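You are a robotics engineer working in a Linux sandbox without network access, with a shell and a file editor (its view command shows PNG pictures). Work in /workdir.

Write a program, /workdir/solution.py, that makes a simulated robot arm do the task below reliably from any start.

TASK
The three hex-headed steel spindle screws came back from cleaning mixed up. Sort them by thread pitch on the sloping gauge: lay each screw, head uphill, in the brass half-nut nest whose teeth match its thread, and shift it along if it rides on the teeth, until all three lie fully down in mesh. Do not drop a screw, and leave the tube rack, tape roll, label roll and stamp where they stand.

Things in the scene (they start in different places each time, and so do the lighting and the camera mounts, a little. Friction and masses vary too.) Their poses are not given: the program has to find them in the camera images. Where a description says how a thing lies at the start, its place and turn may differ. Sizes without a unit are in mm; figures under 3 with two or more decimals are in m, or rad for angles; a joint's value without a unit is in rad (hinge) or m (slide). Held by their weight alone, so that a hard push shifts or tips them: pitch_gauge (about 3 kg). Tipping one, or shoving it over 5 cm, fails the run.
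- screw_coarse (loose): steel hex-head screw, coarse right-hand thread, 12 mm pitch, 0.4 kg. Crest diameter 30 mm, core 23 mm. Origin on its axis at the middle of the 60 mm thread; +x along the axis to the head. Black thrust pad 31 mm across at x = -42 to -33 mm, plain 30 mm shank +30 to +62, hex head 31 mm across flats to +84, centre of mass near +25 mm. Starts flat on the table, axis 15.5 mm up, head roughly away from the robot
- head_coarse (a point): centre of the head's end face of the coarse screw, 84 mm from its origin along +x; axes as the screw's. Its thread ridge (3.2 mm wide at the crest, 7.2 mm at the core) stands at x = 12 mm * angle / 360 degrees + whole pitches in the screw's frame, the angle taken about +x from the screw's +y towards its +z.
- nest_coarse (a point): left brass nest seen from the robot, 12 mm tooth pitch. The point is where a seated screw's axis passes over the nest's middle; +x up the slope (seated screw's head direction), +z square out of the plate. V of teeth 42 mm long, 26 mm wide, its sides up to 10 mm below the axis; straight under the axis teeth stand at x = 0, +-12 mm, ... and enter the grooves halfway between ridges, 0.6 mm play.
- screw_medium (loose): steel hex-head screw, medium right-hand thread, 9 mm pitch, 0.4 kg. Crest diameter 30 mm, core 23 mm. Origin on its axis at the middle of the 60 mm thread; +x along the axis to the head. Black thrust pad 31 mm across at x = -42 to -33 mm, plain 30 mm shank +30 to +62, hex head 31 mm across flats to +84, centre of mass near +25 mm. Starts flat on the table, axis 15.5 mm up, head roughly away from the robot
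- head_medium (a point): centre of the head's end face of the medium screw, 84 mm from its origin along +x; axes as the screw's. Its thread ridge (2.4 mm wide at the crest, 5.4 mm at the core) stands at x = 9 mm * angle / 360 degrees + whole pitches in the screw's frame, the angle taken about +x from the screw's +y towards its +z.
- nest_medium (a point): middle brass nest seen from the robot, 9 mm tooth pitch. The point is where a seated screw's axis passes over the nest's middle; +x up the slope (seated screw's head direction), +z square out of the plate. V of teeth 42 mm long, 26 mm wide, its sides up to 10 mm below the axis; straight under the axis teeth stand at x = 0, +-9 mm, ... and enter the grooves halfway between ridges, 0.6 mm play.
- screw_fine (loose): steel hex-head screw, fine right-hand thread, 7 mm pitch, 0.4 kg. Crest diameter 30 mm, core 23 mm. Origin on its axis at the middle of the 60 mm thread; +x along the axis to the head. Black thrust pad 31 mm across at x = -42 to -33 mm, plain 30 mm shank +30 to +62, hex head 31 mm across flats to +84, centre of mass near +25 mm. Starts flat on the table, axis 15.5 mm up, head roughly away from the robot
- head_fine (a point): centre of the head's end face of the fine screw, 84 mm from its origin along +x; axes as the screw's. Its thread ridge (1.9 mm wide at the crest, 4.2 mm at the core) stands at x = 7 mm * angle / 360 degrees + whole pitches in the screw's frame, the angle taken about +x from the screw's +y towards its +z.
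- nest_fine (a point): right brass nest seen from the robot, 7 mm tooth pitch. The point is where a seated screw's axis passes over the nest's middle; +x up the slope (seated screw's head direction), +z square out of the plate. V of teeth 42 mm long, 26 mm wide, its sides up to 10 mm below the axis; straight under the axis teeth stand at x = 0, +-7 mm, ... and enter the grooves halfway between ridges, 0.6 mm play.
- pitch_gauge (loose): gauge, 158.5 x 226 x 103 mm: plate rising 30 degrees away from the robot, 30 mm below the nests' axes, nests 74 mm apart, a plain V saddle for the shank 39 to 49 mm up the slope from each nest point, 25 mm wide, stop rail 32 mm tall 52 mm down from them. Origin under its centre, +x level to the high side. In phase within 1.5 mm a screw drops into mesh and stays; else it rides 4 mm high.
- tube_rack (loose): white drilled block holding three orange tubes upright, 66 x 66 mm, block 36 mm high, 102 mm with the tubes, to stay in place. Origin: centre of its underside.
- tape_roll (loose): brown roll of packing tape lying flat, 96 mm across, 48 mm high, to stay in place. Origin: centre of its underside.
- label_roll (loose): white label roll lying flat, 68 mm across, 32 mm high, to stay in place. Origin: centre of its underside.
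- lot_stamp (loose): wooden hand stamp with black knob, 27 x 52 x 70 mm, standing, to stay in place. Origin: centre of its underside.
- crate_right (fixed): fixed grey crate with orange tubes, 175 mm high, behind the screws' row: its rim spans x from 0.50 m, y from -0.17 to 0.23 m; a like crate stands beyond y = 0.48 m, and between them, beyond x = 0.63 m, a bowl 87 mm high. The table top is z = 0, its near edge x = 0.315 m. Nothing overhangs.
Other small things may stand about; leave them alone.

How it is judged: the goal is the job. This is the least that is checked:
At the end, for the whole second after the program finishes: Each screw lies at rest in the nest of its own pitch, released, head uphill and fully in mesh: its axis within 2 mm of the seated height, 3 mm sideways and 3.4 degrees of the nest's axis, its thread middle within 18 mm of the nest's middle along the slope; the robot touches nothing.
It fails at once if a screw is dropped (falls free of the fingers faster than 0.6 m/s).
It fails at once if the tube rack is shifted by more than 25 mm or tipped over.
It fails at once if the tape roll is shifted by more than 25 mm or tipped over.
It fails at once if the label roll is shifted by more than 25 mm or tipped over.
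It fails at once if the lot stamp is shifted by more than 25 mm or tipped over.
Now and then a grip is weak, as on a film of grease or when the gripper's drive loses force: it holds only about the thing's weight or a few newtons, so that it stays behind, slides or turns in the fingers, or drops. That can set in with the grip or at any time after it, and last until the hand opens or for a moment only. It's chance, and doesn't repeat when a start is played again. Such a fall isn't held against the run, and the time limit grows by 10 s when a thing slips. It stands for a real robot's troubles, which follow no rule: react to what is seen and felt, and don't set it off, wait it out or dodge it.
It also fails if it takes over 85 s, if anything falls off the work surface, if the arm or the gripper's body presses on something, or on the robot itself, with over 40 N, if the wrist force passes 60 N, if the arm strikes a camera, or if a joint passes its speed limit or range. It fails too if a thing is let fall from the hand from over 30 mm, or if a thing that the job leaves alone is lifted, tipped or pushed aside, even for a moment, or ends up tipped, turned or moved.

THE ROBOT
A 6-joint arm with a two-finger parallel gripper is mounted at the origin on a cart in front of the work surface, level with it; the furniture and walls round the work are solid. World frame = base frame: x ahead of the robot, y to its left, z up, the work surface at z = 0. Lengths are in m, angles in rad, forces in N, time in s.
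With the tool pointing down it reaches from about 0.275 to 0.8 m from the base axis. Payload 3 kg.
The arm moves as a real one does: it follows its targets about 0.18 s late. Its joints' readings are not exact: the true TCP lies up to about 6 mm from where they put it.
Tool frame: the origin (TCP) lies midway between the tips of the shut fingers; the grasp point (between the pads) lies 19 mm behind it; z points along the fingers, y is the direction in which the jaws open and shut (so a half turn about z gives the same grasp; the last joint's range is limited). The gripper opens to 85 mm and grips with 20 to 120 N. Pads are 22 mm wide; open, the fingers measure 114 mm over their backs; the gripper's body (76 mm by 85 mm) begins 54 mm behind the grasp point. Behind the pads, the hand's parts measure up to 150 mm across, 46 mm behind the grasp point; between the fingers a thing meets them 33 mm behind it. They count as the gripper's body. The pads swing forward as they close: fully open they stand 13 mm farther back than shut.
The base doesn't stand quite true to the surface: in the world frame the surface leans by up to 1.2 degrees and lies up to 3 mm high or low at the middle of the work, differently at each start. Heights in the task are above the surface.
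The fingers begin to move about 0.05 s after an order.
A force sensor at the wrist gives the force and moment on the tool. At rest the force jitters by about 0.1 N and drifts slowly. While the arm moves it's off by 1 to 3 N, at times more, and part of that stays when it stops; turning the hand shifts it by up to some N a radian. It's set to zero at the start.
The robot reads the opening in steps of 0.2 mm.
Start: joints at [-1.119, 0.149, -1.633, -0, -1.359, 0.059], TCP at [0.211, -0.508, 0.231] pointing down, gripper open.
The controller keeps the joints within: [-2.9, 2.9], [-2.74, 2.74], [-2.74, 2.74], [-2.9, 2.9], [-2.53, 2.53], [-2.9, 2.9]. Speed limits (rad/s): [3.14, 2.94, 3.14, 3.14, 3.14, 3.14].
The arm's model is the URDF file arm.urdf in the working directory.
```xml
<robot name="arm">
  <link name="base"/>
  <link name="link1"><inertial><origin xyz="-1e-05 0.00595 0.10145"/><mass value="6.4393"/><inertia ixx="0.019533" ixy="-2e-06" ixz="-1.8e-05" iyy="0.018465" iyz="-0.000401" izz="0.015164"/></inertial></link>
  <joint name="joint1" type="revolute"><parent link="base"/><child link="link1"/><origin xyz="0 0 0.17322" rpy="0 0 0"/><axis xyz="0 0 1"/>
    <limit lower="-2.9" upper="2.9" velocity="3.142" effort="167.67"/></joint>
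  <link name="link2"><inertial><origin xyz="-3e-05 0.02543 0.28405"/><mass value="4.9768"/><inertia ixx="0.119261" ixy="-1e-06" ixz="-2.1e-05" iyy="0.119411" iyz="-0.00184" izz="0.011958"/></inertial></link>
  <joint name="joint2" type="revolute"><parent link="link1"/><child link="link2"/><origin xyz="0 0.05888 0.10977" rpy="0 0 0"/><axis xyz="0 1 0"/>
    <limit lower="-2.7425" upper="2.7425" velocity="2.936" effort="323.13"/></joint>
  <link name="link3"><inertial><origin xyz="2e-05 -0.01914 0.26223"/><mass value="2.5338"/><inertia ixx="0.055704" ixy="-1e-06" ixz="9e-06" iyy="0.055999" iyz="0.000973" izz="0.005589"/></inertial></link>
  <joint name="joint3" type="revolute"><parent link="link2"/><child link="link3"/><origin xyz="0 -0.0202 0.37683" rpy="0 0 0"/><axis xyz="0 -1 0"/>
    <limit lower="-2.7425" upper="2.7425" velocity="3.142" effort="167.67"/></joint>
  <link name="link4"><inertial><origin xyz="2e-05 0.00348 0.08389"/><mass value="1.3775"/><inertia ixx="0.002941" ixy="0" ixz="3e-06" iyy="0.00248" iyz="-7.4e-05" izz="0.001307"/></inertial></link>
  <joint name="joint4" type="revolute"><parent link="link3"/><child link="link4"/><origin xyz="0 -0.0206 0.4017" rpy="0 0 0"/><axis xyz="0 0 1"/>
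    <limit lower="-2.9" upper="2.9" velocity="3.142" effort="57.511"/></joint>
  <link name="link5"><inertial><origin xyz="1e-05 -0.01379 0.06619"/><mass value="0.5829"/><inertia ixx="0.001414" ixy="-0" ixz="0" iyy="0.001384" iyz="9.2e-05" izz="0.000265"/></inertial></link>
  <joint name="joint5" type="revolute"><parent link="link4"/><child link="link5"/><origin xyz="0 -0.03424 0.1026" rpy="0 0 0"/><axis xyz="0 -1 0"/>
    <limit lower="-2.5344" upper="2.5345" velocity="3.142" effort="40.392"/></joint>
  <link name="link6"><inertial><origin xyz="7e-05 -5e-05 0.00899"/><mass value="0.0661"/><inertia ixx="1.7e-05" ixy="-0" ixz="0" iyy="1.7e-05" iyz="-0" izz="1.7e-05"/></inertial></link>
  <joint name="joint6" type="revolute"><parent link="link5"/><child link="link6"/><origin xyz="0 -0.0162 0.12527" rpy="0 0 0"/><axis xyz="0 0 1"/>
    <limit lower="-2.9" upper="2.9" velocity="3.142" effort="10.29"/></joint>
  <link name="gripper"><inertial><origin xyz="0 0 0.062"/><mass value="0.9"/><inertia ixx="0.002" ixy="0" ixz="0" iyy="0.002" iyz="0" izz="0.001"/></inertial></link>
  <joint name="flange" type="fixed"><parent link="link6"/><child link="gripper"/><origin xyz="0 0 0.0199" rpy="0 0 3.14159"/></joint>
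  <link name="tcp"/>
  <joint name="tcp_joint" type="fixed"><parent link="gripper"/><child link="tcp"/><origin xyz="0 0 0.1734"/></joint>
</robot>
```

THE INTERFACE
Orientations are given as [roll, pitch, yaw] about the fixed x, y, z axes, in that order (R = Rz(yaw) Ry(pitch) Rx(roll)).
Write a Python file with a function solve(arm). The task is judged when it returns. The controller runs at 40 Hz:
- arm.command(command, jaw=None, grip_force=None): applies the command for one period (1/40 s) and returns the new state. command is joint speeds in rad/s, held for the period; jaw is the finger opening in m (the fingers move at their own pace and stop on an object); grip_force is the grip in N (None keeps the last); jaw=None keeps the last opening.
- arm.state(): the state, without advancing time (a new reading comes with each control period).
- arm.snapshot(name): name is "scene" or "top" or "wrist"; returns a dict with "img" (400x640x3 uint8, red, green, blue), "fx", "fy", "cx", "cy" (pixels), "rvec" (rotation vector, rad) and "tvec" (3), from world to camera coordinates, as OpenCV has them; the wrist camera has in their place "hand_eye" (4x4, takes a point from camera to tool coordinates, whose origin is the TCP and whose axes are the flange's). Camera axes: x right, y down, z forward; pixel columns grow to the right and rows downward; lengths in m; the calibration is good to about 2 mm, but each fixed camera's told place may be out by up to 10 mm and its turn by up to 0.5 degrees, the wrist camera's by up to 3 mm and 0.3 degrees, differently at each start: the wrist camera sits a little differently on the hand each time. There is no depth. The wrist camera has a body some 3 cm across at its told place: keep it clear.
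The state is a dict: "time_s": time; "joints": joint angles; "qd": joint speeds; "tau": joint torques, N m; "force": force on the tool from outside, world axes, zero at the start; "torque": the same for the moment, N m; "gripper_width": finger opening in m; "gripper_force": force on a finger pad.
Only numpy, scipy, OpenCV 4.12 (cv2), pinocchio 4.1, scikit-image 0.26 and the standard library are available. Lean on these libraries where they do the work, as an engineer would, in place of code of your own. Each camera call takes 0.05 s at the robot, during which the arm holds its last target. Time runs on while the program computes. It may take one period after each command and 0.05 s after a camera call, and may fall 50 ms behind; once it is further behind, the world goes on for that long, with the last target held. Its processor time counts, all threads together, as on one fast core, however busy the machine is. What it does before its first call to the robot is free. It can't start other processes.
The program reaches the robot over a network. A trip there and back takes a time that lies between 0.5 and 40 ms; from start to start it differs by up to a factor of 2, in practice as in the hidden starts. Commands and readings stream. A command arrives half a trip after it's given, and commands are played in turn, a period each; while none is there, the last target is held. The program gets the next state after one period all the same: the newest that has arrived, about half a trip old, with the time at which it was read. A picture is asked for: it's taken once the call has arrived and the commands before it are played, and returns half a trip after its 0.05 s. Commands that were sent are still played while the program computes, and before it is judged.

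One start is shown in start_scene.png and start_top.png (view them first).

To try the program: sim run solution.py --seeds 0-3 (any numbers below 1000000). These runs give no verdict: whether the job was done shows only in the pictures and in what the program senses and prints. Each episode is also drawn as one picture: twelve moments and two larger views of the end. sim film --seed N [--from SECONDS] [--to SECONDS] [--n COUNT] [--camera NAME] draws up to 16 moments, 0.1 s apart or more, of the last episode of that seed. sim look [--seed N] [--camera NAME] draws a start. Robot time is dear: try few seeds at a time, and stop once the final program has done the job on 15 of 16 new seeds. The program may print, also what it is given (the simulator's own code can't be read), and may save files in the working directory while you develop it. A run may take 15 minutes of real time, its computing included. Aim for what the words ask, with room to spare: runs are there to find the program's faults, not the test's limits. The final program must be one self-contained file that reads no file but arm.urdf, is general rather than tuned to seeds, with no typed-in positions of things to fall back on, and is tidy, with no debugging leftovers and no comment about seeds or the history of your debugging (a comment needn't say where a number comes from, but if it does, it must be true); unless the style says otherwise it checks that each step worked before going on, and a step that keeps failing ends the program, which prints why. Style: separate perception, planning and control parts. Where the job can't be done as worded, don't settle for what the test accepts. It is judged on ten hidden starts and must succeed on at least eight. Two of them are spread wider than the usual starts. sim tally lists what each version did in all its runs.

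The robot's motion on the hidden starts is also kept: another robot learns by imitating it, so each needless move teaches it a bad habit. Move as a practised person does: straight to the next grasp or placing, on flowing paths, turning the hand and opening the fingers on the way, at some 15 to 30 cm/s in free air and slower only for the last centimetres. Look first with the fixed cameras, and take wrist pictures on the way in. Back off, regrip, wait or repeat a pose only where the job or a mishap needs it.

View /workdir/start_scene.png

View /workdir/start_top.png

```bash
cd /workdir; ls -la; sim --help; sim run --help; sim film --help; sim look --help; nproc; python --version
```

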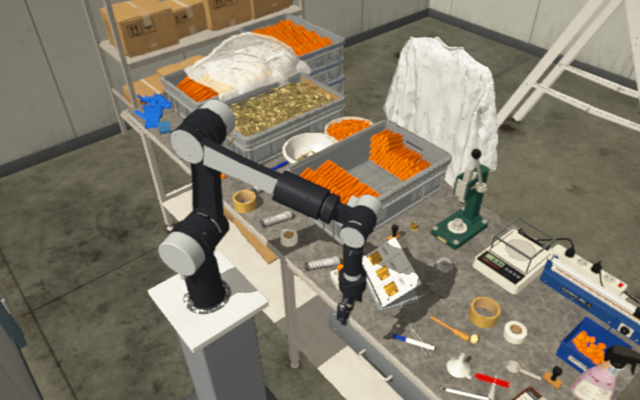

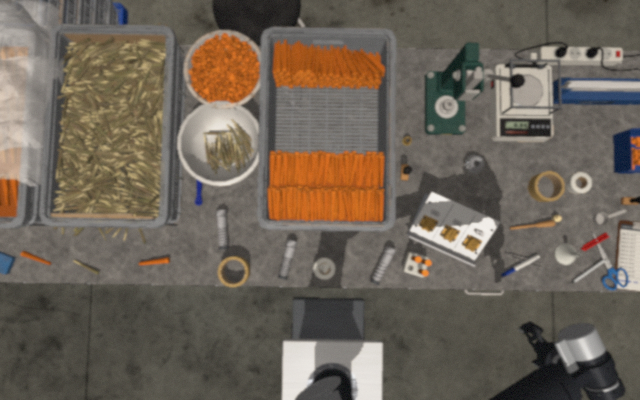

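```text
total 772
drwxr-xr-x  3 agent agent   4096 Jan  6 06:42 .
drwxr-xr-x 23 root  root    4096 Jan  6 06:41 ..
-rw-r--r--  1 agent agent   3056 Jan  1  1970 arm.urdf
drwxr-xr-x  2 agent agent   4096 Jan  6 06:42 pics
-rw-r--r--  1 agent agent 375208 Jan  1  1970 start_scene.png
-rw-r--r--  1 agent agent 395771 Jan  1  1970 start_top.png
usage: sim [-h] {run,look,film,tally} ...

positional arguments:
  {run,look,film,tally}

options:
  -h, --help            show this help message and exit
usage: sim run [-h] [--seeds SEEDS] [--film] program

positional arguments:
  program

options:
  -h, --help     show this help message and exit
  --seeds SEEDS
  --film
usage: sim film [-h] [--seed SEED] [--from START] [--to STOP] [--n N]
                [--camera CAMERA]

options:
  -h, --help       show this help message and exit
  --seed SEED
  --from START
  --to STOP
  --n N
  --camera CAMERA
usage: sim look [-h] [--seed SEED] [--camera CAMERA]

options:
  -h, --help       show this help message and exit
  --seed SEED
  --camera CAMERA
4
Python 3.13.15
```

```bash
cd /workdir; cat arm.urdf | head -5; ls pics; for s in 1 2 3; do sim look --seed $s --camera top; done; sim look --seed 1 --camera wrist; sim tally; ls pics
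```

```text
<robot name="arm">
  <link name="base"/>
  <link name="link1"><inertial><origin xyz="-1e-05 0.00595 0.10145"/><mass value="6.4393"/><inertia ixx="0.019533" ixy="-2e-06" ixz="-1.8e-05" iyy="0.018465" iyz="-0.000401" izz="0.015164"/></inertial></link>
  <joint name="joint1" type="revolute"><parent link="base"/><child link="link1"/><origin xyz="0 0 0.17322" rpy="0 0 0"/><axis xyz="0 0 1"/>
    <limit lower="-2.9" upper="2.9" velocity="3.142" effort="167.67"/></joint>
picture: /workdir/pics/look_1.png
picture: /workdir/pics/look_2.png
picture: /workdir/pics/look_3.png
picture: /workdir/pics/look_4.png
no runs yet
look_1.png
look_2.png
look_3.png
look_4.png
```

View /workdir/pics/look_1.png

View /workdir/pics/look_2.png

View /workdir/pics/look_3.png

View /workdir/pics/look_4.png

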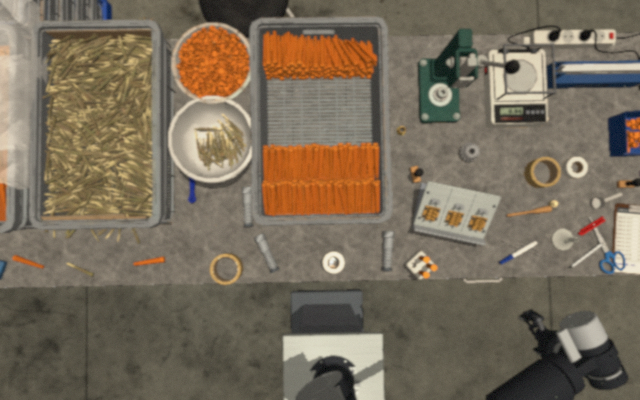

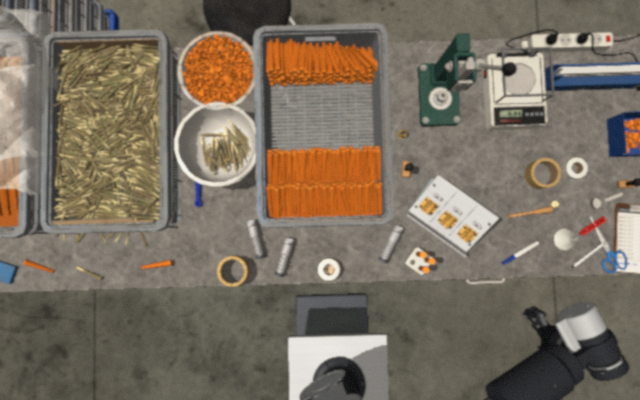

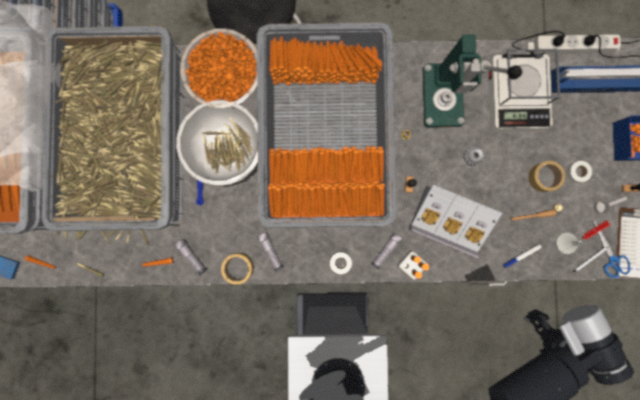

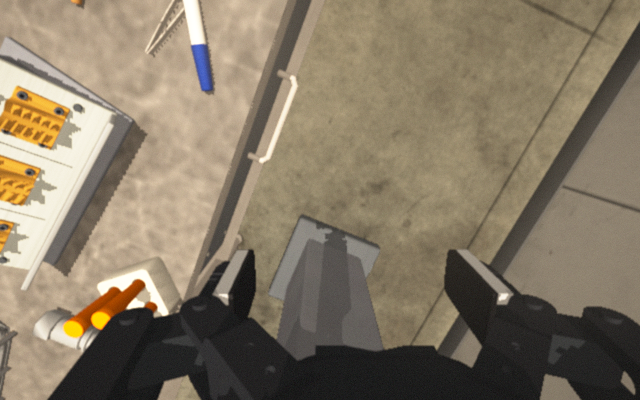

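```bash
cd /workdir; mkdir -p dev data; cat > dev/probe0.py <<'E'
import numpy as np, pickle, time, os
def solve(arm):
    d={}
    for n in ("top","scene","wrist"):
        s=arm.snapshot(n); d[n]=s
        print(n,{k:v for k,v in s.items() if k!="img"})
    d['state']=arm.state()
    print(d['state'], os.getcwd())
    pickle.dump(d,open("data/p0_%d.pkl"%int(time.time()*1000),"wb"))
E
sim run dev/probe0.py --seeds 0; ls data pics
```

```text
seed 0: ran (1.48 s)
  peaks (forces smoothed over 0.04 s; joint_speed as a share of its limit): {'wrist_N': 0.02, 'joint_speed': 0.0}
  printed:
    top {'fx': 429.1201738118534, 'fy': 429.1201738118534, 'cx': 319.01213418713127, 'cy': 204.58385271384267, 'rvec': array([ 2.18242396, -2.18349159,  0.06162415]), 'tvec': array([0.06035456, 0.5969457 , 1.35559356])}
    scene {'fx': 523.9879246908149, 'fy': 523.9879246908149, 'cx': 319.1747260172664, 'cy': 203.5340453090676, 'rvec': array([ 2.12513024, -0.8087042 ,  0.33719629]), 'tvec': array([-0.4047657 ,  0.32154898,  1.83414903])}
    wrist {'fx': 318.80657205889094, 'fy': 318.80657205889094, 'cx': 316.6600307022385, 'cy': 194.89029320402156, 'hand_eye': array([[ 1.31116508e-03, -9.61997314e-01, -2.73055760e-01,
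             7.06216831e-02],
           [ 9.99999012e-01,  1.12317195e-03,  8.44792228e-04,
            -1.71628396e-02],
           [-5.05999284e-04, -2.73056598e-01,  9.61997837e-01,
            -1.40770041e-01],
           [ 0.00000000e+00,  0.00000000e+00,  0.00000000e+00,
             1.00000000e+00]])}
    {'time_s': 0.1833, 'joints': array([-1.11909366e+00,  1.49603054e-01, -1.63354637e+00,  8.23614328e-05,
           -1.35950651e+00,  5.89000081e-02]), 'qd': array([-0.00022222, -0.0008536 ,  0.00025491,  0.00056479, -0.00038919,
            0.00047926]), 'tau': array([-1.61086963e-01, -2.50947596e+01,  2.01810004e+01, -6.93538345e-01,
            8.57105827e-03,  2.49766578e-02]), 'force': array([0.04409566, 0.07991096, 0.00339027]), 'torque': array([ 0.00725778,  0.00317584, -0.01053214]), 'gripper_force': 0.0, 'gripper_width': 0.085425} /workdir
1 run
data:
p0_1799217856067.pkl

pics:
look_1.png
look_2.png
look_3.png
look_4.png
```

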